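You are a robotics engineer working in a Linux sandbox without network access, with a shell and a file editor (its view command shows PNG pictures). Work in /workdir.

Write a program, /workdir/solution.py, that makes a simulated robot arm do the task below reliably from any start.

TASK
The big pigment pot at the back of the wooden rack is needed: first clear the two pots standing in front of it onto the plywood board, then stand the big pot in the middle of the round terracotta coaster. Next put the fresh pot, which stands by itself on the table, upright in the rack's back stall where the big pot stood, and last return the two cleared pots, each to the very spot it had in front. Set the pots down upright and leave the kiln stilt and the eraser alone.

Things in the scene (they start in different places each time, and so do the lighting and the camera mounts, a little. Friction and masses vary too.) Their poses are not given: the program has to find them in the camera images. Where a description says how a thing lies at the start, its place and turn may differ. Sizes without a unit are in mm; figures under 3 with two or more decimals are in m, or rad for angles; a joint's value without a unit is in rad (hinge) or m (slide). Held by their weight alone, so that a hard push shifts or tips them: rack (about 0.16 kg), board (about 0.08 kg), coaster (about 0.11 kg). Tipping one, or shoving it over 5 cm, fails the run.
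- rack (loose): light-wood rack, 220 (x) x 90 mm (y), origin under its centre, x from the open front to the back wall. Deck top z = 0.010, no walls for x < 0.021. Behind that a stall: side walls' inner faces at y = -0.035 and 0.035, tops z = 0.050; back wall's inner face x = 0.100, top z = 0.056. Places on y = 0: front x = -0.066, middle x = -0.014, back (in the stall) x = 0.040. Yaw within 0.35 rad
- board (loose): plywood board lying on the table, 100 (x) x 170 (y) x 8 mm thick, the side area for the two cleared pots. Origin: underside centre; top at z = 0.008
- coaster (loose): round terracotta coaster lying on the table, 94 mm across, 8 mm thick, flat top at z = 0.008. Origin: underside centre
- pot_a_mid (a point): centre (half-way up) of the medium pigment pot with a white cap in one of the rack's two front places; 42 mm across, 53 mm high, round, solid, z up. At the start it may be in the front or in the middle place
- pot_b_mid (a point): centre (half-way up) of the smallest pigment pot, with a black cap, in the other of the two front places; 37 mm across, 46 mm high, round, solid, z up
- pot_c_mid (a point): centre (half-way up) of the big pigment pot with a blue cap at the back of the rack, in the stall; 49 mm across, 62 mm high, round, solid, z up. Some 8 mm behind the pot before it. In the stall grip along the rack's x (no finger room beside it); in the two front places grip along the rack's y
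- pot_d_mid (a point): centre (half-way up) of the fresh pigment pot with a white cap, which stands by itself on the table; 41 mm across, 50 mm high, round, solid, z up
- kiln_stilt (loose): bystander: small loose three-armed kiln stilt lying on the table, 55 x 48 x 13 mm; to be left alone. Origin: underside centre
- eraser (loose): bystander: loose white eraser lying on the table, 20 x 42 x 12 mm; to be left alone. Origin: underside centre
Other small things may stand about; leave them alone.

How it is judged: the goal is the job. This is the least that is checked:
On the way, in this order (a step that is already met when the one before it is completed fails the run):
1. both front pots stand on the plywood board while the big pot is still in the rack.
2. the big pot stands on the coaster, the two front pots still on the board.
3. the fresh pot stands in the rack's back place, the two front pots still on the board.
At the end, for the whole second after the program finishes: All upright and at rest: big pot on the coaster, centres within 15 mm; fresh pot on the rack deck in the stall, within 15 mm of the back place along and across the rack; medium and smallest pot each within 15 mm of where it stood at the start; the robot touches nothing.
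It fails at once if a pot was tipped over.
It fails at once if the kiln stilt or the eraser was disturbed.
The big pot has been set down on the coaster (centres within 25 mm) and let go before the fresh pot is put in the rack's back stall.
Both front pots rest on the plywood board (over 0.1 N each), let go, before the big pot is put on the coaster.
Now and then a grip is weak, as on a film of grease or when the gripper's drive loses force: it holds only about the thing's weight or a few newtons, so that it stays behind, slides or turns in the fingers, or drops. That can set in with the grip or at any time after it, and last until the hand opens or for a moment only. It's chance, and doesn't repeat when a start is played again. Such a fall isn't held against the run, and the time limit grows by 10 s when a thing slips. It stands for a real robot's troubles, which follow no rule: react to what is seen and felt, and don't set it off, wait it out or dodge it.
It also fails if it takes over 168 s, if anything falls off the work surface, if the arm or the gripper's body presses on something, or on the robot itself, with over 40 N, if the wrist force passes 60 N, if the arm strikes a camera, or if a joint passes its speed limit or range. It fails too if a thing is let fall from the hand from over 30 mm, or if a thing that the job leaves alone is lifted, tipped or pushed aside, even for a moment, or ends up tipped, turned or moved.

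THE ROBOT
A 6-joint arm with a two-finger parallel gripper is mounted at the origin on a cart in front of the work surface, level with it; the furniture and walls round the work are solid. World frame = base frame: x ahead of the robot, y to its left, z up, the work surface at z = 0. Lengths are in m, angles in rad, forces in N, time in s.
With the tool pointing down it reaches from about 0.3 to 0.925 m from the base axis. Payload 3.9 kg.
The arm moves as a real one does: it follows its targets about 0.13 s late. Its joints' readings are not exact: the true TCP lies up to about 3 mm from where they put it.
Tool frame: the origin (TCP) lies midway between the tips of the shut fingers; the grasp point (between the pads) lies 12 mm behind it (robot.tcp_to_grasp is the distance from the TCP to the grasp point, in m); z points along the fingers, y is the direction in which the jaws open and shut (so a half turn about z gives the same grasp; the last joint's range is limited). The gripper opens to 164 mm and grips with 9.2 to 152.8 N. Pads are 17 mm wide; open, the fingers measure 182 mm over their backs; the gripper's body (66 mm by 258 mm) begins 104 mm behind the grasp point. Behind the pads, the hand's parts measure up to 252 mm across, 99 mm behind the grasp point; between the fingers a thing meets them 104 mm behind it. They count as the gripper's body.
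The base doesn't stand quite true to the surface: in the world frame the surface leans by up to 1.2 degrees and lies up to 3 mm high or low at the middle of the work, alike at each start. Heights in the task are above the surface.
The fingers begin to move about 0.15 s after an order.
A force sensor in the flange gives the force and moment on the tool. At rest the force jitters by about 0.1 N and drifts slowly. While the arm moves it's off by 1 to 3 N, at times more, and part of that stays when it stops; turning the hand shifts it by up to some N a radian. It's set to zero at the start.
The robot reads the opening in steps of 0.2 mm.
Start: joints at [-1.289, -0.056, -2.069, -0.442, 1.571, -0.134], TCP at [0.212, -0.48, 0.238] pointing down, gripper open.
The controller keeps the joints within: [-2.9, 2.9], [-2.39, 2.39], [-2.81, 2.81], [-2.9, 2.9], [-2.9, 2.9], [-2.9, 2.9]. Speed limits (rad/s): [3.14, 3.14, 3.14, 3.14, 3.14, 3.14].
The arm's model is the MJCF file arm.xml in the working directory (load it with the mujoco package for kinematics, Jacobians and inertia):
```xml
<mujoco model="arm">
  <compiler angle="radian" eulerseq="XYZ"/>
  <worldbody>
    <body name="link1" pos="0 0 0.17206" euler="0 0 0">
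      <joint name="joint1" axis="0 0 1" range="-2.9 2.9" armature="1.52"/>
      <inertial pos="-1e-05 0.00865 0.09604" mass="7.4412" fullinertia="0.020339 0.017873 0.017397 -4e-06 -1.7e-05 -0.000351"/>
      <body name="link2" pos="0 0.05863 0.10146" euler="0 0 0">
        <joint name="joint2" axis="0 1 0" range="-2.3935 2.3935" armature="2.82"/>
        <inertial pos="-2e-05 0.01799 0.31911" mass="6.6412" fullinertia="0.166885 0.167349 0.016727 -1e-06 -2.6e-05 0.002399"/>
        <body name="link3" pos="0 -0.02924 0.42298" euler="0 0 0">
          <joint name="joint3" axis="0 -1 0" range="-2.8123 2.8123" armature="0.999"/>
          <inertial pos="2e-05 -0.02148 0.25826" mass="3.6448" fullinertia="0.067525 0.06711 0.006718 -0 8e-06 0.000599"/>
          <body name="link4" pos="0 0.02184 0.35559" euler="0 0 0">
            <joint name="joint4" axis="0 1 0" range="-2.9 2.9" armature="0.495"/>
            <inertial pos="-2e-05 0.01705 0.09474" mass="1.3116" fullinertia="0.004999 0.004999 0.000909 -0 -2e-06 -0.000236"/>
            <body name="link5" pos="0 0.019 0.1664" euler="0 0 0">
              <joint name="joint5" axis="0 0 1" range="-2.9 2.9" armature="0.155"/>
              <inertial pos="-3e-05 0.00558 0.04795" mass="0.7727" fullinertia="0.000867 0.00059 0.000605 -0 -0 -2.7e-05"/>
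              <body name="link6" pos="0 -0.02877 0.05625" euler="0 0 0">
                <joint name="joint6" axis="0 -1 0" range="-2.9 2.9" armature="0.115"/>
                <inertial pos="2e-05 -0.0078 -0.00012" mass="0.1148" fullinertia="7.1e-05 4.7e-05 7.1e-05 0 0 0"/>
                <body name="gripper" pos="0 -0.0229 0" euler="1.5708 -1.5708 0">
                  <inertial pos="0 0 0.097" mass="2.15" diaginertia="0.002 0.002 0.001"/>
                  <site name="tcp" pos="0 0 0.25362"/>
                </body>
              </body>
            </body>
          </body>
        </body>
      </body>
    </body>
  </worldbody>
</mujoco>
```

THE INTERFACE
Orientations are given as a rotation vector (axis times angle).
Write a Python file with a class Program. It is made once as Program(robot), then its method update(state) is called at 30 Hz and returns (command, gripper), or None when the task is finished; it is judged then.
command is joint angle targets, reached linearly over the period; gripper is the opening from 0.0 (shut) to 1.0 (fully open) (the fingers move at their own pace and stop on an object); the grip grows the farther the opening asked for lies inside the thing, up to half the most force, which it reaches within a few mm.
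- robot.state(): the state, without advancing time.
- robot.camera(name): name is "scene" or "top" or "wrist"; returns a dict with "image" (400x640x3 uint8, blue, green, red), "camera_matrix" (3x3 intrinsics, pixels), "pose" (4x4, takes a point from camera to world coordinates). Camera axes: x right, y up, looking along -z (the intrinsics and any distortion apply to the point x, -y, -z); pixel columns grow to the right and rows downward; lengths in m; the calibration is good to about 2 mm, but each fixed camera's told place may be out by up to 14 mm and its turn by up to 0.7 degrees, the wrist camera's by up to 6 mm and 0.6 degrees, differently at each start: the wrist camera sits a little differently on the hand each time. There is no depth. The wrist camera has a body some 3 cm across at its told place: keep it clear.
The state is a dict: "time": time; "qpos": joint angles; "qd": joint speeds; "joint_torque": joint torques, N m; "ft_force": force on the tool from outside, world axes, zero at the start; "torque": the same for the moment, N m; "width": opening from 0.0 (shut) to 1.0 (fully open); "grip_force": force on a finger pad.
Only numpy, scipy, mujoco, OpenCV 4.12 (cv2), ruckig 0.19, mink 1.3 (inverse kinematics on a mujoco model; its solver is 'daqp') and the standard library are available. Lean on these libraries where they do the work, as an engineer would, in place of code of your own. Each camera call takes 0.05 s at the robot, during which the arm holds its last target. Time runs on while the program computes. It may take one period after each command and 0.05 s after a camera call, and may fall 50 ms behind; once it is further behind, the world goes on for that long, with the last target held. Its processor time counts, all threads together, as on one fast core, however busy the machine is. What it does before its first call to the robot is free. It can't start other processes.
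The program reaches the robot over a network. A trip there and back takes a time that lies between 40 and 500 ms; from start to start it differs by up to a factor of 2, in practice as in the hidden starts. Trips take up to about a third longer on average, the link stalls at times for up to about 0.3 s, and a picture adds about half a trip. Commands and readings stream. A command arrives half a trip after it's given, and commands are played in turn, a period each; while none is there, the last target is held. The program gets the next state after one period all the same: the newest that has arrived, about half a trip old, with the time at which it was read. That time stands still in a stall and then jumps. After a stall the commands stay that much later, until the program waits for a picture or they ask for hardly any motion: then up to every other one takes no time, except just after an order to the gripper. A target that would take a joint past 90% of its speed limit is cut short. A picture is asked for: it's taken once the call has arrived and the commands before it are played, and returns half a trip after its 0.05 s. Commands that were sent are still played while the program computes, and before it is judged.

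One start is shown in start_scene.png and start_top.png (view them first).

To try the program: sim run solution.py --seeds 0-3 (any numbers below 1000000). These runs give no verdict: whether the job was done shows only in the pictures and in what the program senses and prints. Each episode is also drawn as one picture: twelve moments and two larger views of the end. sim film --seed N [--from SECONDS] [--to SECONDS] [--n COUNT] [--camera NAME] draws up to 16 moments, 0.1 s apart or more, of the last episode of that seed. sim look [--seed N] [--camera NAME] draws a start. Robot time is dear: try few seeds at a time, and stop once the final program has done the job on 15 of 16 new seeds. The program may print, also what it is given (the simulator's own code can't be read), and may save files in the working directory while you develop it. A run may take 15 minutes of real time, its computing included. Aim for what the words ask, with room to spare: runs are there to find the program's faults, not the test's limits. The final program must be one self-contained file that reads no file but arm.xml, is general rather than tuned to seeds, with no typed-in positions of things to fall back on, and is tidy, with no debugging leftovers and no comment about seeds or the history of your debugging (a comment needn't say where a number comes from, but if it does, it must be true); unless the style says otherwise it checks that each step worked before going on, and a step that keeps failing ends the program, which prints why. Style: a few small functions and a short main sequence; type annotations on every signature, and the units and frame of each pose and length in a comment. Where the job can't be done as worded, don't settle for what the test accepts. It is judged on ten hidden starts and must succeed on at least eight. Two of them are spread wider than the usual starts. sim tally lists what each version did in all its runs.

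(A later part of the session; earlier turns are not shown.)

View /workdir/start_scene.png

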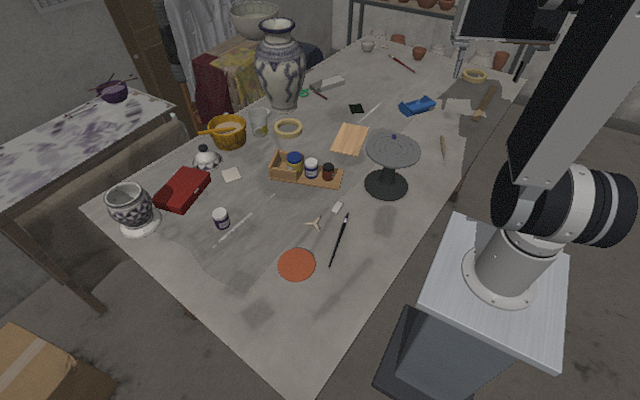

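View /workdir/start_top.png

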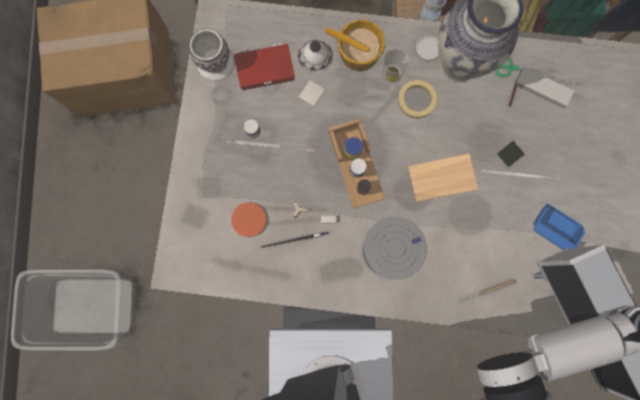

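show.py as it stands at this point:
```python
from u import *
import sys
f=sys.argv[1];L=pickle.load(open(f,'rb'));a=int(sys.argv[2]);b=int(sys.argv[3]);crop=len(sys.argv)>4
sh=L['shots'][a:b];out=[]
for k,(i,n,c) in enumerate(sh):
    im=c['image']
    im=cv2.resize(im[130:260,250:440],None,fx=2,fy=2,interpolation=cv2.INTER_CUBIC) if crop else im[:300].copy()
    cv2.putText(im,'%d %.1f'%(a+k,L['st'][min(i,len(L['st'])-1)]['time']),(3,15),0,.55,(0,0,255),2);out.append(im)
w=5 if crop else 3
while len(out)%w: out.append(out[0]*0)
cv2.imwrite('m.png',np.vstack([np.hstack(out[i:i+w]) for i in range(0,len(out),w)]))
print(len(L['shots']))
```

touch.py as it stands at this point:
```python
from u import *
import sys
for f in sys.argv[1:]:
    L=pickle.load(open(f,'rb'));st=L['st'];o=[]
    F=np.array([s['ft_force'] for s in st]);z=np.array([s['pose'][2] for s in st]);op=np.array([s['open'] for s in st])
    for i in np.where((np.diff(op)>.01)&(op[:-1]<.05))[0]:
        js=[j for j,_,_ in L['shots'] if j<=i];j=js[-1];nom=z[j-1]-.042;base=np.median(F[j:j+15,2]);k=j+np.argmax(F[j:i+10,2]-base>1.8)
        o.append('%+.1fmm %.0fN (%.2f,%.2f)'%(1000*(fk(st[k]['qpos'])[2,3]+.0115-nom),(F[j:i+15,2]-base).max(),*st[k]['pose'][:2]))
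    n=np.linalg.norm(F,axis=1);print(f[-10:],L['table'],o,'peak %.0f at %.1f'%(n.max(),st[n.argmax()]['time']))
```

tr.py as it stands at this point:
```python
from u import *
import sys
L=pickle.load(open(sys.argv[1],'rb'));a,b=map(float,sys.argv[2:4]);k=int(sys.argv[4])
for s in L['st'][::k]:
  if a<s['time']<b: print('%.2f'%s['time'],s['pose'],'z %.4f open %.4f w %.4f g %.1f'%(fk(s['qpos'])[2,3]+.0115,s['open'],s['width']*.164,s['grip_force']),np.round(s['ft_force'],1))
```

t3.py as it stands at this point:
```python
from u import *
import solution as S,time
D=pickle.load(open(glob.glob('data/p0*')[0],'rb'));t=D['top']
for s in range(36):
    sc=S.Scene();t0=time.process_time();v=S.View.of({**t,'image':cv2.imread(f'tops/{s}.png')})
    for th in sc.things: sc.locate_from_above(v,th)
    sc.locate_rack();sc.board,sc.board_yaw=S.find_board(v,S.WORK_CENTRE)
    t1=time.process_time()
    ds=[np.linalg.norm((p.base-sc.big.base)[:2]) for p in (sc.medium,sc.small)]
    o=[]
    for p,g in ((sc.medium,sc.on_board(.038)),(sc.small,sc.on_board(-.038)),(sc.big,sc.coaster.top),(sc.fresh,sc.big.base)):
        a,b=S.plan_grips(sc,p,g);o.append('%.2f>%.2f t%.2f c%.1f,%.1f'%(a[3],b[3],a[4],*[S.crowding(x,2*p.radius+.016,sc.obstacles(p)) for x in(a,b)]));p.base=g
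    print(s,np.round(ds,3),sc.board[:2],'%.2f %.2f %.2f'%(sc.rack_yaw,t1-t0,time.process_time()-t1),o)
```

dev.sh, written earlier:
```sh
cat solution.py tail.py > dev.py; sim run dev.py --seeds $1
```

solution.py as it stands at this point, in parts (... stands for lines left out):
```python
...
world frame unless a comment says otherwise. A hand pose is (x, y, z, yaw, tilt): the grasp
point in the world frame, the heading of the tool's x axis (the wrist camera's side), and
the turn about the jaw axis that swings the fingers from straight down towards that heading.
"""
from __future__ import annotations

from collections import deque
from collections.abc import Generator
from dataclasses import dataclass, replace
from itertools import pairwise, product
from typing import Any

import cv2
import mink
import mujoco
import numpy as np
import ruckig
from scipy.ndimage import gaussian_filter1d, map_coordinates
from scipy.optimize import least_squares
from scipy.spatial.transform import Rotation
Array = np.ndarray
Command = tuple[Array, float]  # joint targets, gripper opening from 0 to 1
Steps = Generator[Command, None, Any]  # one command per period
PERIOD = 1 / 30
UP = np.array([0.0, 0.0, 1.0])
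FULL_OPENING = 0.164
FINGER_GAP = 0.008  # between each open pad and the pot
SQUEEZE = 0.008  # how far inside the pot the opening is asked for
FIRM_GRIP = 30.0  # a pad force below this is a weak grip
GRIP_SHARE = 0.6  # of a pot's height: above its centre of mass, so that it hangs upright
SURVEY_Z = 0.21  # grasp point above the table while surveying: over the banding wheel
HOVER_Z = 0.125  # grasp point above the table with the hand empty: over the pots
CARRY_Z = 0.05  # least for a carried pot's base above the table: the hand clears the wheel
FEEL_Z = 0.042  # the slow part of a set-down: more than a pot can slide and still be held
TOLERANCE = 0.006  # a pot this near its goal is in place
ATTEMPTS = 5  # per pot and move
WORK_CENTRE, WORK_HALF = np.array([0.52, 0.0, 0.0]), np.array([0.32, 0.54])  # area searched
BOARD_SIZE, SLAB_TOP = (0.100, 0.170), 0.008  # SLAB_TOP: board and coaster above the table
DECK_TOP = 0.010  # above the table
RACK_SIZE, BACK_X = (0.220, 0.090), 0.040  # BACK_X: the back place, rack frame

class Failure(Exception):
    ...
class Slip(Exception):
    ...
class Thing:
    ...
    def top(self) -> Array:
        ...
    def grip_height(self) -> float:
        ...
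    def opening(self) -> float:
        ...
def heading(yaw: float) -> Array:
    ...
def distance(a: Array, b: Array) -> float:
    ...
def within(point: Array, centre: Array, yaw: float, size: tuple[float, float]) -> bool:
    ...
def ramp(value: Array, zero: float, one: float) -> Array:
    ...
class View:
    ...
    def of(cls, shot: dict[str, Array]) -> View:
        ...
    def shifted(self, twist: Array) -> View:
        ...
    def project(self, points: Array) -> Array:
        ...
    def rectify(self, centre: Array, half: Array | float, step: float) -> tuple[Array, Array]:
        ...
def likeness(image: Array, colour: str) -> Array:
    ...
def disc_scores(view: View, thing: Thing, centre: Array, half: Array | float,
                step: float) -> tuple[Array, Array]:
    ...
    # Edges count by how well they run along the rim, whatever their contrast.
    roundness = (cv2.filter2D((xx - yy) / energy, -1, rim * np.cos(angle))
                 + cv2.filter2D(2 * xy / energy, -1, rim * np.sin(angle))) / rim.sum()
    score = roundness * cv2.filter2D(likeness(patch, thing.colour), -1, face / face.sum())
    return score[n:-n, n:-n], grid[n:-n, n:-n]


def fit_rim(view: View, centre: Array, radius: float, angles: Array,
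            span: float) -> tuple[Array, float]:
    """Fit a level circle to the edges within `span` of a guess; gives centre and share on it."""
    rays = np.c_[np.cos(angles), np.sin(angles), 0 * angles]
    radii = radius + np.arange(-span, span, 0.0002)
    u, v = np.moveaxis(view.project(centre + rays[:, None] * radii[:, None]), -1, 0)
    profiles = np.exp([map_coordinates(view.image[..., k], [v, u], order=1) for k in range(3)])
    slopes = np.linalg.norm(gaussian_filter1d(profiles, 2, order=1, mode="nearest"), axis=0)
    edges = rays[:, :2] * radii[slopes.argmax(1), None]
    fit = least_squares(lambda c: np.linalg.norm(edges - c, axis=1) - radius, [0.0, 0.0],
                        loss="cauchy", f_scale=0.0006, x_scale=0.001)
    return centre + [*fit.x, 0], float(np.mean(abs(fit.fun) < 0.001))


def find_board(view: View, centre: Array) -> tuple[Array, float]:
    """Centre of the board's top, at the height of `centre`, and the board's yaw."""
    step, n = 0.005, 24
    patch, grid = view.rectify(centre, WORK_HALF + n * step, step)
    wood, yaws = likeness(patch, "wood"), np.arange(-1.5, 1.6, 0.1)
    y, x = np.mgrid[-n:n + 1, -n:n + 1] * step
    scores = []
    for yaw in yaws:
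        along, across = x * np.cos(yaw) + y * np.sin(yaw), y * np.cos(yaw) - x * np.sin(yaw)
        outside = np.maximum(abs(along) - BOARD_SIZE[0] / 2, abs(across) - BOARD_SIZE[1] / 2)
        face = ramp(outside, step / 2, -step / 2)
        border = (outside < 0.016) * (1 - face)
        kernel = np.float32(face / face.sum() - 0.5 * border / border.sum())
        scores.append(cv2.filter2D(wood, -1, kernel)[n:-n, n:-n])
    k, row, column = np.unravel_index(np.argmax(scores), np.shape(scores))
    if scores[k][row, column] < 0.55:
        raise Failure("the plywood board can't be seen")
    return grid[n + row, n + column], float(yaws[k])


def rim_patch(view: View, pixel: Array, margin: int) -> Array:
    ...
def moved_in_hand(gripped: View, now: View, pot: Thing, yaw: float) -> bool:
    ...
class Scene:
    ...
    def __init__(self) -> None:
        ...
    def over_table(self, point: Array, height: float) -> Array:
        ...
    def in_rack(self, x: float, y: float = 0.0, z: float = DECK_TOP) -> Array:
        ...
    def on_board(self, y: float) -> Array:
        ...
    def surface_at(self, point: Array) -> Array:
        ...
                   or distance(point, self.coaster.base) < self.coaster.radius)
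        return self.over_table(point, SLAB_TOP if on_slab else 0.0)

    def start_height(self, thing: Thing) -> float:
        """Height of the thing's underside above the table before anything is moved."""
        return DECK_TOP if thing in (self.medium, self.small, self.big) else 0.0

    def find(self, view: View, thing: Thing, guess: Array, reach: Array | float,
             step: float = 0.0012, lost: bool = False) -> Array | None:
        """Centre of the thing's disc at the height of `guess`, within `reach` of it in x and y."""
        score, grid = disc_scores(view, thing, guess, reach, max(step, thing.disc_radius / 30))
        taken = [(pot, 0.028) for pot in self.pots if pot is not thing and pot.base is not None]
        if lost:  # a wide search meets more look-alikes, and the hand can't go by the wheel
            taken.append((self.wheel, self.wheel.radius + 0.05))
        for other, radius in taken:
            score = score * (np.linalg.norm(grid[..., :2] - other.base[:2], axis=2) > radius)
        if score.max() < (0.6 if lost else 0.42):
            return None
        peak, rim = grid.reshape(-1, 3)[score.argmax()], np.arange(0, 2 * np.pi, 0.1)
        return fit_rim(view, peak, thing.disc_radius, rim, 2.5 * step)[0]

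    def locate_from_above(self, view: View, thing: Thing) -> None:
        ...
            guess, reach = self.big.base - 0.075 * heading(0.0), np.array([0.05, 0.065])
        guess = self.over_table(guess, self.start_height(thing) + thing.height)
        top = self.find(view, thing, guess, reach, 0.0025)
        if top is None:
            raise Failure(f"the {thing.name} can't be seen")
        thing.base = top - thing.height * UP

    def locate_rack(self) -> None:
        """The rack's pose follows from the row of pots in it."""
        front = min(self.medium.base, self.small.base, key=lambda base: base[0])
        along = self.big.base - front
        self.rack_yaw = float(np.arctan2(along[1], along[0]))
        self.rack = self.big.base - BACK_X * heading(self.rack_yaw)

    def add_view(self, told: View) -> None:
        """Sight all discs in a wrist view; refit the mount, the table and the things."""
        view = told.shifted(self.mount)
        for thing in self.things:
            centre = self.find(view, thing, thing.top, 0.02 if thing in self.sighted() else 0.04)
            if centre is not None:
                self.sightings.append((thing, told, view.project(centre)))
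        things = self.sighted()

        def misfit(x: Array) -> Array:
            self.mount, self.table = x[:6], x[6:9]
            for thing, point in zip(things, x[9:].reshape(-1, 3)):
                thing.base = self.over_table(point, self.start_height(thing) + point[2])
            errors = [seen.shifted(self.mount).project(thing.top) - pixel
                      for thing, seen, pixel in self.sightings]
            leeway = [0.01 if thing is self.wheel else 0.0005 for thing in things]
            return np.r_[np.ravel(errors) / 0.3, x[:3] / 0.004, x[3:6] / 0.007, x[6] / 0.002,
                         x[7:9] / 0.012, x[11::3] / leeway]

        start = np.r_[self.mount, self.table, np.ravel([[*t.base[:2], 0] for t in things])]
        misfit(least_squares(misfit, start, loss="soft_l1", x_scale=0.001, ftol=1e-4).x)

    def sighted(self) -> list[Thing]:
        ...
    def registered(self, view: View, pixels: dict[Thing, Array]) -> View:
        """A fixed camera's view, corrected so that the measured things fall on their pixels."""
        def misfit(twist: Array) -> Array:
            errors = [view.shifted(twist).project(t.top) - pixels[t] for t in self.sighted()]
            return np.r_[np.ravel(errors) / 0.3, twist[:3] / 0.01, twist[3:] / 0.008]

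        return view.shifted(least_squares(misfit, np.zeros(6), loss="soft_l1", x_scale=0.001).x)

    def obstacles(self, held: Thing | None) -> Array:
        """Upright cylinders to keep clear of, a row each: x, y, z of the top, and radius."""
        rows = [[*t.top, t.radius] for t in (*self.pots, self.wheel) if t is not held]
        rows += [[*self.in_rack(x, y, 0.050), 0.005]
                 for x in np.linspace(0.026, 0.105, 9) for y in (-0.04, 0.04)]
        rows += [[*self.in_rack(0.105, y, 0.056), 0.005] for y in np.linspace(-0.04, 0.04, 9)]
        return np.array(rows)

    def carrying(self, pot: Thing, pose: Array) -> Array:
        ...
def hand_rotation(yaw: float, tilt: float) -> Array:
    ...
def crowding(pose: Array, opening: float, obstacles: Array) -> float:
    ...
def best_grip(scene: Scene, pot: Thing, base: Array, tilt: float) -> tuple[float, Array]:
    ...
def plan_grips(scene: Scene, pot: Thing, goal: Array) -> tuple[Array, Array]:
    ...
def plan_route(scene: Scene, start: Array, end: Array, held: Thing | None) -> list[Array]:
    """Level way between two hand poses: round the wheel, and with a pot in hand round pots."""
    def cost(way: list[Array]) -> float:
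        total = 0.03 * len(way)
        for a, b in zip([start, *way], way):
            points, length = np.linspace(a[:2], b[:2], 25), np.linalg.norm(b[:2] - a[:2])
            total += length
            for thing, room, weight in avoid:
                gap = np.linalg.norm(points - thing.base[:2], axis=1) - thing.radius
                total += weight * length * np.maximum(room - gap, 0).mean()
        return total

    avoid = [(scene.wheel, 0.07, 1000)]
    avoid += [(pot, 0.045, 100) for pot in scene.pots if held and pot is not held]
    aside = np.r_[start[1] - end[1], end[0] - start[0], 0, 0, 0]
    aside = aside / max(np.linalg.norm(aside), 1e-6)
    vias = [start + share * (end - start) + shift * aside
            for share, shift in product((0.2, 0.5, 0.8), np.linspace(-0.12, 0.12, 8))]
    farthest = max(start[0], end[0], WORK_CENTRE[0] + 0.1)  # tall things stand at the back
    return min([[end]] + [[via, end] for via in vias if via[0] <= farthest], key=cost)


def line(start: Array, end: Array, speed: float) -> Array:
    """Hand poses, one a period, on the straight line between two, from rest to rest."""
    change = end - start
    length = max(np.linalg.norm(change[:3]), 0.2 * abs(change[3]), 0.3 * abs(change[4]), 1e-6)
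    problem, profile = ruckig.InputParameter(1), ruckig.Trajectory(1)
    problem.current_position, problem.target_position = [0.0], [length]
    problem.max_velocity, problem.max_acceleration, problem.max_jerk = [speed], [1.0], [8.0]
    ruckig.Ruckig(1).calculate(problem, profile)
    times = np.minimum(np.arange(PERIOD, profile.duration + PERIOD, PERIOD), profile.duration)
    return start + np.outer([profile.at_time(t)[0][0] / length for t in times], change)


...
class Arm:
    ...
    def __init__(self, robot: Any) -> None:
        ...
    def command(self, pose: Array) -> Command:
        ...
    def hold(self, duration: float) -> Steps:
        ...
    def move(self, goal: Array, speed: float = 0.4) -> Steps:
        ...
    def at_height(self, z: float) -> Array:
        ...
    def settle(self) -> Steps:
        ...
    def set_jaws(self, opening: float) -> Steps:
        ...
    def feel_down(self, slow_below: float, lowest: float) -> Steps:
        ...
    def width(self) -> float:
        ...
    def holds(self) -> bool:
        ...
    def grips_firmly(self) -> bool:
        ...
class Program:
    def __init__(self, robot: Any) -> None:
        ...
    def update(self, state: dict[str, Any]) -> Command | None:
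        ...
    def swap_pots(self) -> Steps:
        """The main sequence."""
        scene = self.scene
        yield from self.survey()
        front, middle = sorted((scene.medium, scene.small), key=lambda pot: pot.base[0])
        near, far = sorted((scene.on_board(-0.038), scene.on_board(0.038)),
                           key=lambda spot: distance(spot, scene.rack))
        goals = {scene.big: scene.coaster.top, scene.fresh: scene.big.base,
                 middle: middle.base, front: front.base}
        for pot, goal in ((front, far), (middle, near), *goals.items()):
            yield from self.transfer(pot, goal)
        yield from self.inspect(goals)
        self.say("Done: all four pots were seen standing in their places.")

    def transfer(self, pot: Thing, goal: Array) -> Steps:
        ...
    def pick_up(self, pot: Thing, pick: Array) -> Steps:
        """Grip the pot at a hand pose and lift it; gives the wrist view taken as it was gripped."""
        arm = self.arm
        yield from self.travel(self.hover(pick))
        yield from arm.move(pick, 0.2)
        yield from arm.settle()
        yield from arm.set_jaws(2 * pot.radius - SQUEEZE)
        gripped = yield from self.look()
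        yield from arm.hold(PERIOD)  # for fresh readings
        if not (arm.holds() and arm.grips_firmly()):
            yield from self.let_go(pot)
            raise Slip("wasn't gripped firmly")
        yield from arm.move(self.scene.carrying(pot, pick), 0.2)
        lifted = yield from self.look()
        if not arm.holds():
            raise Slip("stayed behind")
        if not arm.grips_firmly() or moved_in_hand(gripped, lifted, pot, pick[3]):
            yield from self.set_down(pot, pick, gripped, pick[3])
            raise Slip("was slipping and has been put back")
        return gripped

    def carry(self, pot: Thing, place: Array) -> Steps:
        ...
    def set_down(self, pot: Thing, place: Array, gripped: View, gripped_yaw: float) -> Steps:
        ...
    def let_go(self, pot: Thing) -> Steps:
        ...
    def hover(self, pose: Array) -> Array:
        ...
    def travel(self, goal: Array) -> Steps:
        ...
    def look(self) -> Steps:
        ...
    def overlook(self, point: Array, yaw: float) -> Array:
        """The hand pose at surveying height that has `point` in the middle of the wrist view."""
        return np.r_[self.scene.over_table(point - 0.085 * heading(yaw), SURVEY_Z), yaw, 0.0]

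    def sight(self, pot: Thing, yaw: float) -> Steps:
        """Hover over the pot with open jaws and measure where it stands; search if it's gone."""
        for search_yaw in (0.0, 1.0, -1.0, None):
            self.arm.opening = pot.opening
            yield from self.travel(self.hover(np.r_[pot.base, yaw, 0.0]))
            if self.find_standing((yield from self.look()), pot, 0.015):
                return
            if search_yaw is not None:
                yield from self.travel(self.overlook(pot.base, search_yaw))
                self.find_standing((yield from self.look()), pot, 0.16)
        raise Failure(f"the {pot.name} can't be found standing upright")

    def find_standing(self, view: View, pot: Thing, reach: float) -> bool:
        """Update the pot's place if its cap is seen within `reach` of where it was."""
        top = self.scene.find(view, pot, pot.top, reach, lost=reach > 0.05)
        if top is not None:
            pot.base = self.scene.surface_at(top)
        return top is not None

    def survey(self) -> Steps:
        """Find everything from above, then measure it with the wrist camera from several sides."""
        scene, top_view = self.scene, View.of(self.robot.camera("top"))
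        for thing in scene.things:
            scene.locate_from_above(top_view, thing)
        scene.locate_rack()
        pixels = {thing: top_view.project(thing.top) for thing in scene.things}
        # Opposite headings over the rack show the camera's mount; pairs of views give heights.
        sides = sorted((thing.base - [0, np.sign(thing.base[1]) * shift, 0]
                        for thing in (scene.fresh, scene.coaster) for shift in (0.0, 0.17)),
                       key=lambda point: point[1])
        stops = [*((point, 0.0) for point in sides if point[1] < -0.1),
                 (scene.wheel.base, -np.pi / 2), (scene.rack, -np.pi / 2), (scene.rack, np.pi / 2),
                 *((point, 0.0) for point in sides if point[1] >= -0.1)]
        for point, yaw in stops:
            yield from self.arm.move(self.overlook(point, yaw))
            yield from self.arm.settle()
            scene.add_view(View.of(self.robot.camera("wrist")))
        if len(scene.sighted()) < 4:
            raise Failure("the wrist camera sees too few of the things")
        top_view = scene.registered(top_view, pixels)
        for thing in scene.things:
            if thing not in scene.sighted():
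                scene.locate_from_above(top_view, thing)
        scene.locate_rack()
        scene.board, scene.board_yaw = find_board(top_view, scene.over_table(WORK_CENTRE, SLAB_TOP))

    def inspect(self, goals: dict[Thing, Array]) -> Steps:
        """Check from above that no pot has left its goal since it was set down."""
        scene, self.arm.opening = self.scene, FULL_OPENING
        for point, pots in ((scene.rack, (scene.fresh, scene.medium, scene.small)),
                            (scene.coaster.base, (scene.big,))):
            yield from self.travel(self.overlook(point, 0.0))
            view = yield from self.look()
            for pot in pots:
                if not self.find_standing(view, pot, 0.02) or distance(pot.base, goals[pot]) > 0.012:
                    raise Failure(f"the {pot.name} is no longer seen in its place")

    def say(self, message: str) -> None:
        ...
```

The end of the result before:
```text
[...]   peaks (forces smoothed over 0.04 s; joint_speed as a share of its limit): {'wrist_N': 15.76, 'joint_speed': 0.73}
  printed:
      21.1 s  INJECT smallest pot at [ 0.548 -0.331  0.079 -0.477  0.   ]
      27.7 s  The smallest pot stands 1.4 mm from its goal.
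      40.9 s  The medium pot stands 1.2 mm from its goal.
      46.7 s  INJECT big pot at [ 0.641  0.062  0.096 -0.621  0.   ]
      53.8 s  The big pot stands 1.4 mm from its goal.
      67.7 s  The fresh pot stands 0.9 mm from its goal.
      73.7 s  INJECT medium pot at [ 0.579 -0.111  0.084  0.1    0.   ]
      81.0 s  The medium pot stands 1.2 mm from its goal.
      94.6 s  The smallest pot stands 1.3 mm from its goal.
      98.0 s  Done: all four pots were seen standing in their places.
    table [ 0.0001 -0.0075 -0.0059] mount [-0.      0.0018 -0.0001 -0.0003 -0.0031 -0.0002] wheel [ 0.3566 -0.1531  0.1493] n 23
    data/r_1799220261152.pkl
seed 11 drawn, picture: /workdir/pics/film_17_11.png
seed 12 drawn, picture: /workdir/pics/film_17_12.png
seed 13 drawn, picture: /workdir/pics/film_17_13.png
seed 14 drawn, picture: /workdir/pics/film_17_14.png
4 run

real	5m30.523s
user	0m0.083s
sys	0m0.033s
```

```bash
cd /workdir; python show.py data/r_1799220167107.pkl 19 28; python touch.py data/r_1799220167107.pkl data/r_1799220292180.pkl data/r_1799220259499.pkl data/r_1799220261152.pkl; python tr.py data/r_1799220292180.pkl 20.7 21.8 2;python tr.py data/r_1799220167107.pkl 50.2 51.5 2
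```

View /workdir/m.png

```text
28
167107.pkl [0.0003 0.0011 0.0009] ['+0.7mm 18N (0.36,0.37)', '+2.0mm 24N (0.33,0.29)', '+41.0mm 1N (0.66,-0.03)'] peak 24 at 41.9
292180.pkl [-0.0005 -0.0061 -0.006 ] ['+0.8mm 13N (0.47,-0.36)', '+1.0mm 17N (0.46,-0.29)', '+23.8mm 2N (0.51,0.11)', '+1.5mm 14N (0.39,0.34)', '+0.2mm 13N (0.60,-0.07)', '-1.0mm 15N (0.55,-0.06)', '-0.5mm 14N (0.50,-0.06)'] peak 17 at 40.3
259499.pkl [ 0.0005 -0.0109 -0.0104] ['+2.1mm 11N (0.44,0.38)', '+1.7mm 19N (0.42,0.31)', '+1.3mm 12N (0.65,0.19)', '+1.5mm 12N (0.65,0.06)', '-1.3mm 17N (0.59,0.08)', '-1.6mm 15N (0.54,0.09)'] peak 19 at 38.3
261152.pkl [ 0.0001 -0.0075 -0.0059] ['+0.8mm 13N (0.55,-0.37)', '+0.9mm 12N (0.54,-0.30)', '+0.7mm 10N (0.64,0.20)', '-0.4mm 10N (0.64,-0.04)', '-0.2mm 11N (0.59,-0.05)', '-0.2mm 17N (0.54,-0.07)'] peak 16 at 93.0
20.76 [ 0.5055 -0.1502  0.0782 -0.2731  0.    ] z 0.0912 open 0.0290 w 0.0347 g 76.4 [ 1.7  0.8 -1.4]
20.82 [ 0.5067 -0.1608  0.0781 -0.292   0.    ] z 0.0857 open 0.0290 w 0.0347 g 76.4 [ 0.6  0.2 -0.9]
20.88 [ 0.5078 -0.1714  0.0782 -0.3109  0.    ] z 0.0821 open 0.0290 w 0.0347 g 76.4 [ 1.2  0.1 -2.6]
20.96 [ 0.5089 -0.182   0.0782 -0.3297  0.    ] z 0.0794 open 0.0290 w 0.0347 g 76.4 [ 0.8  1.2 -1.4]
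21.02 [ 0.5101 -0.1926  0.0783 -0.3486  0.    ] z 0.0787 open 0.0290 w 0.0347 g 76.4 [ 1.3  0.3 -1.3]
21.09 [ 0.5112 -0.2032  0.0784 -0.3674  0.    ] z 0.0787 open 0.0290 w 0.0351 g 33.1 [ 2.1  0.5 -0.8]
21.15 [ 0.5123 -0.2138  0.0784 -0.3863  0.    ] z 0.0786 open 0.0290 w 0.0357 g 6.8 [ 2.1 -0.3  0.1]
21.22 [ 0.5135 -0.2244  0.0785 -0.4051  0.    ] z 0.0785 open 0.0290 w 0.0359 g 4.1 [ 2.   0.2 -0.7]
21.29 [ 0.5146 -0.235   0.0785 -0.424   0.    ] z 0.0786 open 0.0290 w 0.0359 g 3.8 [ 2.4  0.3 -1. ]
21.36 [ 0.5157 -0.2456  0.0786 -0.4429  0.    ] z 0.0786 open 0.0290 w 0.0359 g 3.8 [ 1.2  0.1 -0.9]
21.43 [ 0.5169 -0.2563  0.0786 -0.4617  0.    ] z 0.0786 open 0.0290 w 0.0359 g 3.8 [ 2.1  0.9 -0.4]
21.49 [ 0.518  -0.2669  0.0787 -0.4806  0.    ] z 0.0786 open 0.0290 w 0.0357 g 10.8 [ 1.7 -0.3 -1.2]
21.56 [ 0.5191 -0.2775  0.0788 -0.4994  0.    ] z 0.0786 open 0.0290 w 0.0347 g 76.4 [ 1.2  0.1 -0.6]
21.62 [ 0.5203 -0.2881  0.0788 -0.5183  0.    ] z 0.0786 open 0.0290 w 0.0347 g 76.4 [ 1.1  0.2 -0.7]
21.69 [ 0.5213 -0.2977  0.0788 -0.5353  0.    ] z 0.0786 open 0.0290 w 0.0347 g 76.4 [ 1.   0.4 -0.7]
21.76 [ 0.522  -0.304   0.0789 -0.5467  0.    ] z 0.0787 open 0.0290 w 0.0347 g 76.4 [ 0.8  0.3 -0.7]
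50.24 [ 0.6296 -0.2274  0.0874  0.2696  0.    ] z 0.0885 open 0.0410 w 0.0462 g 76.3 [ 3.4 -3.2 -1.3]
50.31 [ 0.6284 -0.2364  0.0874  0.2162  0.    ] z 0.0885 open 0.0410 w 0.0462 g 76.3 [ 3.3 -2.8  0. ]
50.32 [ 0.6271 -0.2455  0.0874  0.1629  0.    ] z 0.0885 open 0.0410 w 0.0462 g 76.3 [ 3.7 -2.9 -0.3]
50.32 [ 0.6258 -0.2545  0.0874  0.1096  0.    ] z 0.0885 open 0.0410 w 0.0462 g 76.3 [ 3.7 -2.9 -0.3]
50.51 [ 0.6246 -0.2635  0.0874  0.0562  0.    ] z 0.0885 open 0.0410 w 0.0462 g 76.3 [ 1.9 -4.9 -0.2]
50.57 [ 0.6233 -0.2726  0.0873  0.0029  0.    ] z 0.0883 open 0.0410 w 0.0462 g 76.3 [ 2.2 -1.4 -1.1]
50.64 [ 0.622  -0.2816  0.0873 -0.0504  0.    ] z 0.0881 open 0.0410 w 0.0462 g 76.3 [ 2.1 -1.4 -1.6]
50.71 [ 0.6208 -0.2906  0.0873 -0.1038  0.    ] z 0.0880 open 0.0410 w 0.0465 g 21.5 [ 2.1 -2.2 -0.4]
50.77 [ 0.6195 -0.2997  0.0873 -0.1571  0.    ] z 0.0880 open 0.0410 w 0.0471 g 0.9 [ 2.  -2.  -0.3]
50.84 [ 0.6182 -0.3087  0.0873 -0.2104  0.    ] z 0.0881 open 0.0410 w 0.0471 g 0.0 [ 1.6 -2.4  0.1]
50.91 [ 0.617  -0.3177  0.0873 -0.2638  0.    ] z 0.0882 open 0.0410 w 0.0471 g 0.0 [ 2.4 -2.7 -0.7]
50.96 [ 0.6157 -0.3268  0.0873 -0.3171  0.    ] z 0.0882 open 0.0410 w 0.0471 g 0.0 [ 1.3 -2.3 -0.5]
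51.02 [ 0.6144 -0.3358  0.0873 -0.3704  0.    ] z 0.0881 open 0.0410 w 0.0471 g 0.0 [ 1.4 -2.4 -0.8]
51.11 [ 0.6132 -0.3448  0.0873 -0.4238  0.    ] z 0.0881 open 0.0410 w 0.0465 g 0.0 [ 1.1 -2.6 -0.9]
51.17 [ 0.6119 -0.3535  0.0873 -0.4751  0.    ] z 0.0881 open 0.0410 w 0.0429 g 0.0 [ 0.4 -1.6  0.1]
51.24 [ 0.611  -0.3602  0.0873 -0.5147  0.    ] z 0.0881 open 0.0410 w 0.0413 g 0.0 [ 0.3 -1.6 -1. ]
51.30 [ 0.6105 -0.3635  0.0873 -0.5338  0.    ] z 0.0881 open 0.0410 w 0.0411 g 0.0 [ 0.9 -2.4 -0.5]
51.38 [ 0.6104 -0.3642  0.0873 -0.5378  0.    ] z 0.0881 open 0.0410 w 0.0411 g 0.0 [ 1.2 -1.3  0. ]
51.44 [ 0.6104 -0.3642  0.0873 -0.5379  0.    ] z 0.0881 open 0.0410 w 0.0409 g 0.0 [ 1.8 -1.7 -1.2]
```

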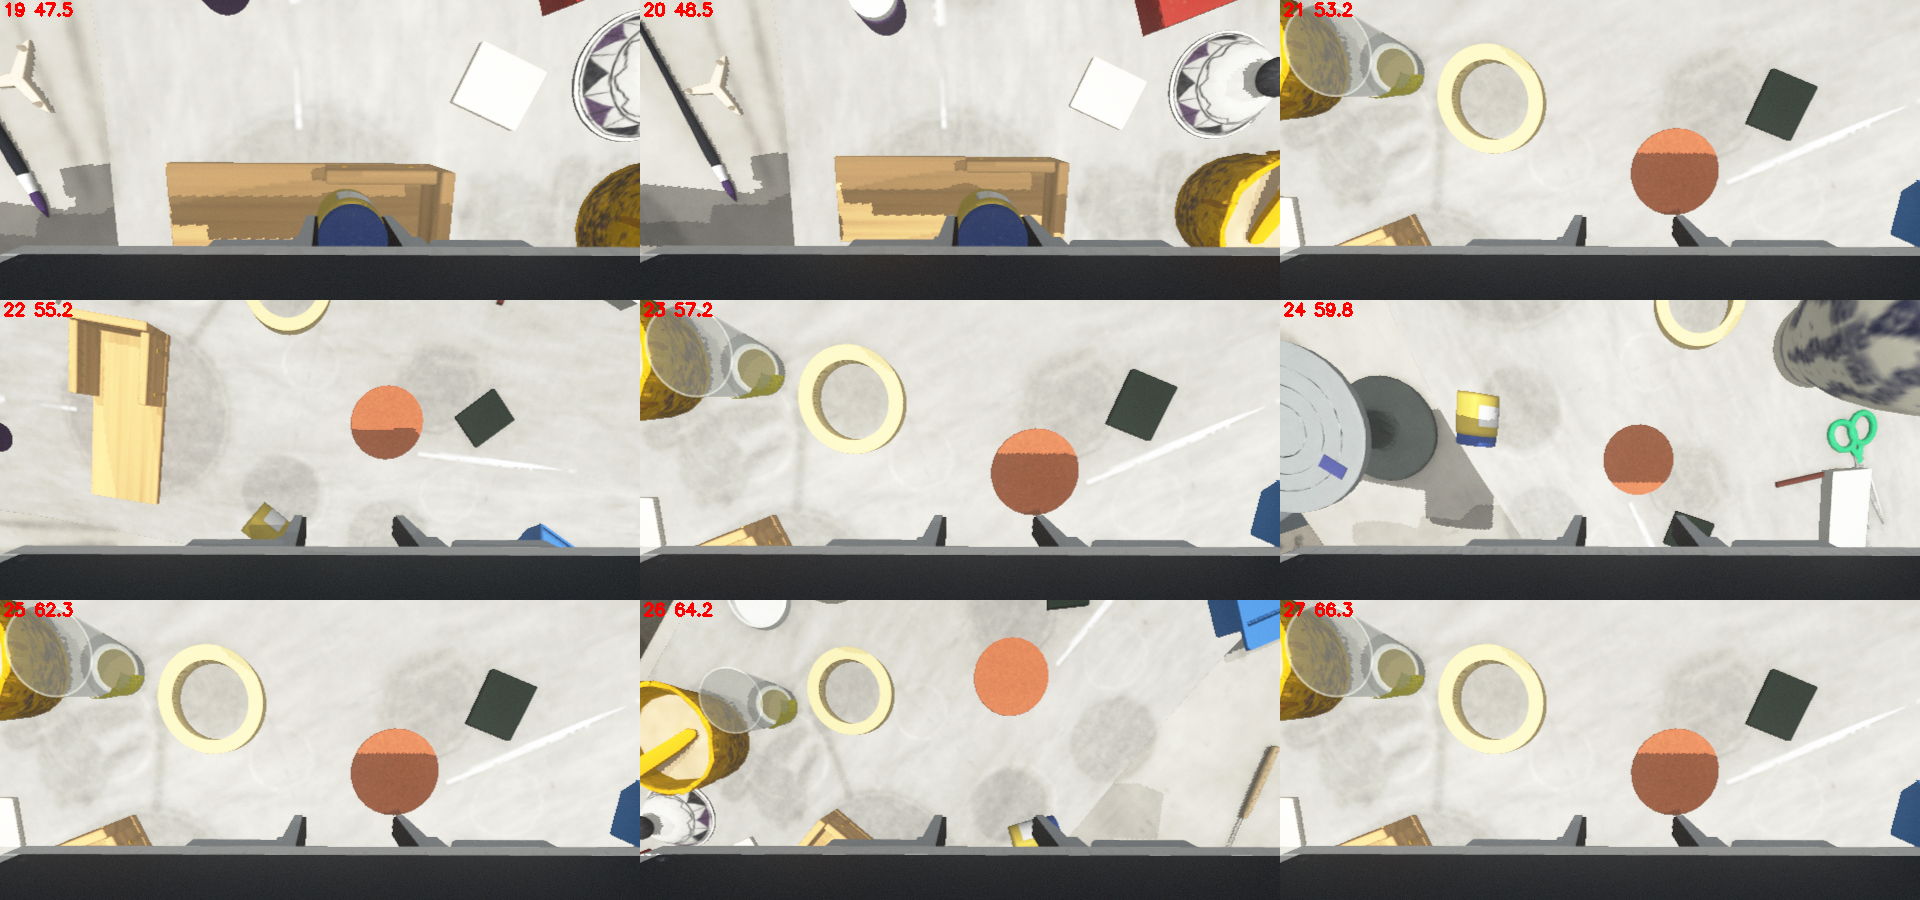

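```bash
cd /workdir; python - <<'E'
s=open('solution.py').read()
def rep(a,b):
    global s
    assert s.count(a)==1,(a,s.count(a))
    s=s.replace(a,b)
def between(a,b,new):
    global s
    i=s.index(a);j=s.index(b,i) if b else len(s)
    s=s[:i]+new+s[j:]
between("def fit_rim","def find_board",'''def fit_rim(view: View, centre: Array, radius: float, span: float) -> Array:
    """Centre of the level circle that fits the edges within `span` of a guessed one."""
    rays = np.array([heading(angle) for angle in np.arange(0, 2 * np.pi, 0.1)])
    radii = radius + np.arange(-span, span, 0.0002)
    u, v = np.moveaxis(view.project(centre + rays[:, None] * radii[:, None]), -1, 0)
    profiles = np.exp([map_coordinates(view.image[..., k], [v, u], order=1) for k in range(3)])
    slopes = np.linalg.norm(gaussian_filter1d(profiles, 2, order=1, mode="nearest"), axis=0)
    edges = rays[:, :2] * radii[slopes.argmax(1), None]
    fit = least_squares(lambda c: np.linalg.norm(edges - c, axis=1) - radius, [0.0, 0.0],
                        loss="cauchy", f_scale=0.0006, x_scale=0.001)
    return centre + [*fit.x, 0]


def find_disc(view: View, thing: Thing, guess: Array, reach: Array | float, least_score: float,
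              others: Sequence[Thing] = (), step: float = 0.0012) -> Array | None:
    """Centre of the thing's disc at the height of `guess`, within `reach` of it in x and y.

    Places where it would overlap one of `others` are passed over.
    """
    score, grid = disc_scores(view, thing, guess, reach, max(step, thing.disc_radius / 30))
    for other in others:
        gap = np.linalg.norm(grid[..., :2] - other.base[:2], axis=2)
        score = score * (gap > 1.5 * other.radius)
    if score.max() < least_score:
        return None
    return fit_rim(view, grid.reshape(-1, 3)[score.argmax()], thing.disc_radius, 2.5 * step)


''')
rep("import Generator","import Generator, Sequence")
between("    def find(self","    def locate_rack",'''    def other_pots(self, thing: Thing | None) -> list[Thing]:
        return [pot for pot in self.pots if pot is not thing and pot.base is not None]

    def locate_from_above(self, view: View, thing: Thing) -> None:
        """Find a thing at its start in the top camera's picture."""
        guess, reach = WORK_CENTRE, WORK_HALF
        if thing is self.small:  # in front of the big pot
            guess, reach = self.big.base - 0.08 * heading(0.0), np.array([0.05, 0.07])
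        if thing is self.medium:  # in the same row, half or twice as far from the big pot
            factor = 0.5 if distance(self.small.base, self.big.base) > 0.08 else 2.0
            guess, reach = self.big.base + factor * (self.small.base - self.big.base), 0.03
        guess = self.over_table(guess, self.start_height(thing) + thing.height)
        top = find_disc(view, thing, guess, reach, 0.4, self.other_pots(thing), 0.0025)
        if top is None:
            raise Failure(f"the {thing.name} can't be seen")
        thing.base = top - thing.height * UP

    def locate_again(self, view: View, pot: Thing, lost: bool = False) -> bool:
        """Update the pot's place if its cap is seen where it was or, if it's lost, anywhere near."""
        if lost:  # a wide search meets more look-alikes, the wheel's foot among them
            top = find_disc(view, pot, pot.top, 0.16, 0.6, [*self.other_pots(pot), self.wheel])
        else:
            top = find_disc(view, pot, pot.top, 0.015, 0.45, self.other_pots(pot))
        if top is not None:
            pot.base = self.surface_at(top)
        return top is not None

''')
rep("            centre = self.find(view, thing, thing.top, 0.02 if thing in self.sighted() else 0.04)\n",
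"            reach = 0.02 if thing in self.sighted() else 0.04\n            centre = find_disc(view, thing, thing.top, reach, 0.55)\n")
between("    def find_standing","    def survey","")
rep("self.find_standing((yield from self.look()), pot, 0.015)","self.scene.locate_again((yield from self.look()), pot)")
rep("self.find_standing((yield from self.look()), pot, 0.16)","self.scene.locate_again((yield from self.look()), pot, lost=True)")
rep("self.find_standing(view, pot, 0.02)","scene.locate_again(view, pot)")
rep("scene, self.arm.opening = self.scene, FULL_OPENING","scene = self.scene")
rep("        for point, yaw in stops:\n","        self.arm.opening = scene.big.opening\n        for point, yaw in stops:\n")
rep('''        return np.r_[self.scene.over_table(point - 0.085 * heading(yaw), SURVEY_Z), yaw, 0.0]
''','''        spot = point - 0.085 * heading(yaw)
        spot = spot * max(1.0, NEAREST / np.linalg.norm(spot[:2]))
        return np.r_[self.scene.over_table(spot, SURVEY_Z), yaw, 0.0]
''')
rep("TOLERANCE =","NEAREST = 0.34  # the least distance from the base axis for a look\nTOLERANCE =")
rep("        yield from arm.move(pick, 0.2)\n","        yield from arm.set_jaws(pot.opening)\n        yield from arm.move(pick, 0.2)\n")
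rep("    length = max(np.linalg.norm(change[:3]), 0.2 * abs(change[3]), 0.3 * abs(change[4]), 1e-6)\n",
"    length = max(np.linalg.norm(change[:3]), 0.24 * abs(change[3:]).max(), 1e-6)  # 0.24 m a radian\n")
rep("[[*t.top, t.radius] for t in (*self.pots, self.wheel) if t is not held]","[[*thing.top, thing.radius] for thing in (*self.other_pots(held), self.wheel)]")
rep("def obstacles(self, held: Thing | None)","def obstacles(self, held: Thing)")
rep("def other_pots(self, thing: Thing | None)","def other_pots(self, thing: Thing)")
rep("    avoid += [(pot, 0.045, 100) for pot in scene.pots if held and pot is not held]\n","    if held is not None:\n        avoid += [(pot, 0.045, 100) for pot in scene.other_pots(held)]\n")
open('solution.py','w').write(s)
t=open('tail.py').read()
t+='''
_fd = find_disc
LOW = []
def find_disc(view, thing, guess, reach, least, others=(), step=0.0012):
    r = _fd(view, thing, guess, reach, least, others, step)
    if np.ndim(reach) == 0 and reach == 0.015:
        sc = disc_scores(view, thing, guess, reach, step)[0].max()
        if sc < .75: print('  low score', thing.name, round(float(sc), 2))
    return r
'''
open('tail.py','w').write(t)
E
OMP_NUM_THREADS=1 python t3.py | cut -c1-40 | paste - - -; time bash dev.sh 40-47
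```

```text
0 [0.055 0.107] [ 0.525 -0.36 ] -0.30 2.	1 [0.052 0.108] [ 0.525 -0.385] 0.34 1.9	2 [0.054 0.107] [0.615 0.33 ] 0.08 2.02 
3 [0.107 0.056] [0.435 0.34 ] 0.27 2.19 	4 [0.105 0.055] [0.345 0.36 ] -0.25 1.87	5 [0.054 0.106] [ 0.6  -0.29] -0.16 2.26
6 [0.054 0.107] [0.725 0.17 ] -0.32 2.20	7 [0.108 0.064] [0.7   0.205] -0.19 2.15	8 [0.103 0.055] [ 0.53 -0.27] 0.22 2.08 
9 [0.102 0.054] [0.705 0.175] -0.17 2.19	10 [0.102 0.054] [0.48  0.345] -0.22 2.2	11 [0.055 0.107] [ 0.455 -0.32 ] -0.12 2
12 [0.104 0.056] [0.455 0.365] -0.24 2.1	13 [0.052 0.106] [0.37  0.335] -0.14 1.9	14 [0.053 0.105] [ 0.555 -0.32 ] 0.31 2.
15 [0.054 0.113] [ 0.5  -0.31] -0.34 2.2	16 [0.053 0.111] [0.375 0.31 ] 0.29 2.16	17 [0.055 0.109] [0.66 0.31] -0.05 2.22 
18 [0.104 0.059] [0.585 0.24 ] 0.18 2.20	19 [0.103 0.054] [ 0.48 -0.36] 0.03 2.16	20 [0.053 0.105] [0.415 0.35 ] 0.15 2.18
21 [0.105 0.059] [0.555 0.28 ] -0.33 2.2	22 [0.104 0.054] [0.355 0.36 ] 0.08 2.15	23 [0.051 0.104] [0.69 0.16] -0.28 2.12 
24 [0.108 0.057] [0.42 0.3 ] 0.02 2.10 0	25 [0.055 0.107] [ 0.545 -0.215] -0.13 2	26 [0.104 0.056] [0.675 0.225] 0.22 2.14
27 [0.105 0.055] [0.57 0.35] -0.19 2.02 	28 [0.105 0.065] [0.7  0.25] -0.28 2.16 	29 [0.106 0.056] [0.645 0.15 ] -0.20 2.2
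30 [0.104 0.056] [ 0.53 -0.34] 0.30 2.24	31 [0.104 0.063] [0.69  0.205] -0.08 2.2	32 [0.103 0.055] [0.52 0.32] -0.07 2.14 
33 [0.052 0.112] [0.64 0.23] -0.18 2.14 	34 [0.108 0.062] [ 0.475 -0.385] 0.12 2.	35 [0.054 0.109] [0.445 0.305] 0.30 2.18
seed 40: ran (104.07 s, 0.98 s of it while the program computed)
  peaks (forces smoothed over 0.04 s; joint_speed as a share of its limit): {'wrist_N': 20.52, 'joint_speed': 0.58}
  printed:
      28.3 s  The smallest pot stands 1.4 mm from its goal.
      41.8 s  The medium pot stands 1.8 mm from its goal.
      56.3 s  The big pot stands 0.9 mm from its goal.
      low score fresh pot 0.65
      70.4 s  The fresh pot stands 2.0 mm from its goal.
      84.2 s  The medium pot stands 1.3 mm from its goal.
      98.6 s  The smallest pot stands 1.5 mm from its goal.
     102.5 s  Done: all four pots were seen standing in their places.
    table [-0.0009  0.0035 -0.0074] mount [ 0.006  -0.0016  0.0048  0.0049 -0.0014 -0.0052] wheel [ 0.356  -0.1526  0.1466] n 24
    data/r_1799220859136.pkl
seed 41: ran (101.47 s, 1.07 s of it while the program computed)
  peaks (forces smoothed over 0.04 s; joint_speed as a share of its limit): {'wrist_N': 14.81, 'joint_speed': 0.6}
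  printed:
      28.5 s  The smallest pot stands 1.5 mm from its goal.
      42.1 s  The medium pot stands 1.7 mm from its goal.
      55.3 s  The big pot stands 0.7 mm from its goal.
      69.1 s  The fresh pot stands 1.5 mm from its goal.
      82.5 s  The medium pot stands 0.7 mm from its goal.
      96.4 s  The smallest pot stands 0.6 mm from its goal.
      99.8 s  Done: all four pots were seen standing in their places.
    table [ 0.0005  0.0014 -0.0089] mount [ 0.0022 -0.0031 -0.0033  0.006   0.0044  0.0009] wheel [ 0.3546 -0.1537  0.1486] n 28
    data/r_1799220855132.pkl
seed 42: ran (113.97 s, 0.93 s of it while the program computed)
  peaks (forces smoothed over 0.04 s; joint_speed as a share of its limit): {'wrist_N': 18.49, 'joint_speed': 0.63}
  printed:
      29.3 s  The medium pot stands 1.2 mm from its goal.
      44.4 s  The smallest pot stands 0.8 mm from its goal.
      50.2 s  The big pot wasn't gripped firmly.
      62.1 s  The big pot stands 0.9 mm from its goal.
      77.3 s  The fresh pot stands 0.8 mm from its goal.
      92.6 s  The smallest pot stands 1.1 mm from its goal.
     108.2 s  The medium pot stands 1.7 mm from its goal.
     112.3 s  Done: all four pots were seen standing in their places.
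    table [-0.0001 -0.0066 -0.0059] mount [ 0.0042 -0.001   0.0001 -0.0006  0.0016 -0.0042] wheel [ 0.356  -0.153   0.1489] n 25
    data/r_1799220902263.pkl
seed 43: ran (100.62 s, 0.91 s of it while the program computed)
  peaks (forces smoothed over 0.04 s; joint_speed as a share of its limit): {'wrist_N': 16.05, 'joint_speed': 0.69}
  printed:
      27.4 s  The medium pot stands 1.1 mm from its goal.
      40.1 s  The smallest pot stands 1.0 mm from its goal.
      54.5 s  The big pot stands 2.3 mm from its goal.
      69.3 s  The fresh pot stands 1.1 mm from its goal.
      82.5 s  The smallest pot stands 1.5 mm from its goal.
      96.2 s  The medium pot stands 1.7 mm from its goal.
      99.0 s  Done: all four pots were seen standing in their places.
    table [-0.0001 -0.0101  0.0023] mount [ 0.005  -0.0046 -0.0003 -0.003   0.0111  0.0054] wheel [ 0.3555 -0.1531  0.1482] n 16
    data/r_1799220855431.pkl
seed 44: ran (105.09 s, 1.02 s of it while the program computed)
  peaks (forces smoothed over 0.04 s; joint_speed as a share of its limit): {'wrist_N': 19.56, 'joint_speed': 0.59}
  printed:
      27.6 s  The medium pot stands 1.1 mm from its goal.
      41.0 s  The smallest pot stands 0.7 mm from its goal.
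      55.1 s  The big pot stands 1.1 mm from its goal.
      70.4 s  The fresh pot stands 1.1 mm from its goal.
      85.0 s  The smallest pot stands 1.7 mm from its goal.
     100.0 s  The medium pot stands 2.5 mm from its goal.
     103.5 s  Done: all four pots were seen standing in their places.
    table [ 0.0005 -0.0026 -0.0098] mount [ 0.0064 -0.0001 -0.0023  0.0089  0.0045 -0.001 ] wheel [ 0.3562 -0.1531  0.1494] n 23
    data/r_1799221199731.pkl
seed 45: ran (110.42 s, 0.92 s of it while the program computed)
  peaks (forces smoothed over 0.04 s; joint_speed as a share of its limit): {'wrist_N': 20.79, 'joint_speed': 0.59}
  printed:
      28.7 s  The medium pot stands 0.9 mm from its goal.
      42.7 s  The smallest pot stands 1.4 mm from its goal.
      48.5 s  The big pot wasn't gripped firmly.
      60.9 s  The big pot stands 0.5 mm from its goal.
      75.4 s  The fresh pot stands 1.4 mm from its goal.
      90.3 s  The smallest pot stands 2.0 mm from its goal.
     105.5 s  The medium pot stands 2.3 mm from its goal.
     108.9 s  Done: all four pots were seen standing in their places.
    table [-0.0006 -0.0044 -0.0127] mount [0.0027 0.0017 0.0034 0.001  0.0051 0.0015] wheel [ 0.3557 -0.1534  0.1491] n 30
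    data/r_1799221204084.pkl
seed 46: ran (119.42 s, 1.0 s of it while the program computed)
  peaks (forces smoothed over 0.04 s; joint_speed as a share of its limit): {'wrist_N': 20.85, 'joint_speed': 0.61}
  printed:
      29.1 s  The medium pot stands 1.1 mm from its goal.
      44.2 s  The smallest pot stands 1.2 mm from its goal.
      49.9 s  The big pot stayed behind.
      54.6 s  The big pot wasn't gripped firmly.
      66.3 s  The big pot stands 1.1 mm from its goal.
      81.9 s  The fresh pot stands 1.2 mm from its goal.
      97.9 s  The smallest pot stands 2.0 mm from its goal.
     114.1 s  The medium pot stands 1.9 mm from its goal.
     117.9 s  Done: all four pots were seen standing in their places.
    table [ 0.0001 -0.0055 -0.0071] mount [ 0.0016 -0.0049 -0.0011 -0.0022 -0.0036 -0.0064] wheel [ 0.3558 -0.1533  0.1484] n 27
    data/r_1799221291256.pkl
seed 47: ran (103.74 s, 1.27 s of it while the program computed)
  peaks (forces smoothed over 0.04 s; joint_speed as a share of its limit): {'wrist_N': 19.03, 'joint_speed': 0.61}
  printed:
      28.4 s  The medium pot stands 0.9 mm from its goal.
      42.2 s  The smallest pot stands 1.1 mm from its goal.
      55.3 s  The big pot stands 0.1 mm from its goal.
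      low score fresh pot 0.55
      70.0 s  The fresh pot stands 1.5 mm from its goal.
      83.9 s  The smallest pot stands 0.9 mm from its goal.
      98.5 s  The medium pot stands 1.3 mm from its goal.
     102.3 s  Done: all four pots were seen standing in their places.
    table [-0.0008 -0.0122 -0.0116] mount [ 0.0036 -0.0062  0.0028  0.0094  0.0092  0.0002] wheel [ 0.356  -0.1522  0.15  ] n 26
    data/r_1799221267136.pkl
seed 40 drawn, picture: /workdir/pics/film_25_40.png
seed 41 drawn, picture: /workdir/pics/film_25_41.png
seed 42 drawn, picture: /workdir/pics/film_25_42.png
seed 43 drawn, picture: /workdir/pics/film_25_43.png
seed 44 drawn, picture: /workdir/pics/film_25_44.png
seed 45 drawn, picture: /workdir/pics/film_25_45.png
seed 46 drawn, picture: /workdir/pics/film_25_46.png
seed 47 drawn, picture: /workdir/pics/film_25_47.png
8 run

real	14m20.113s
user	0m0.094s
sys	0m0.047s
```

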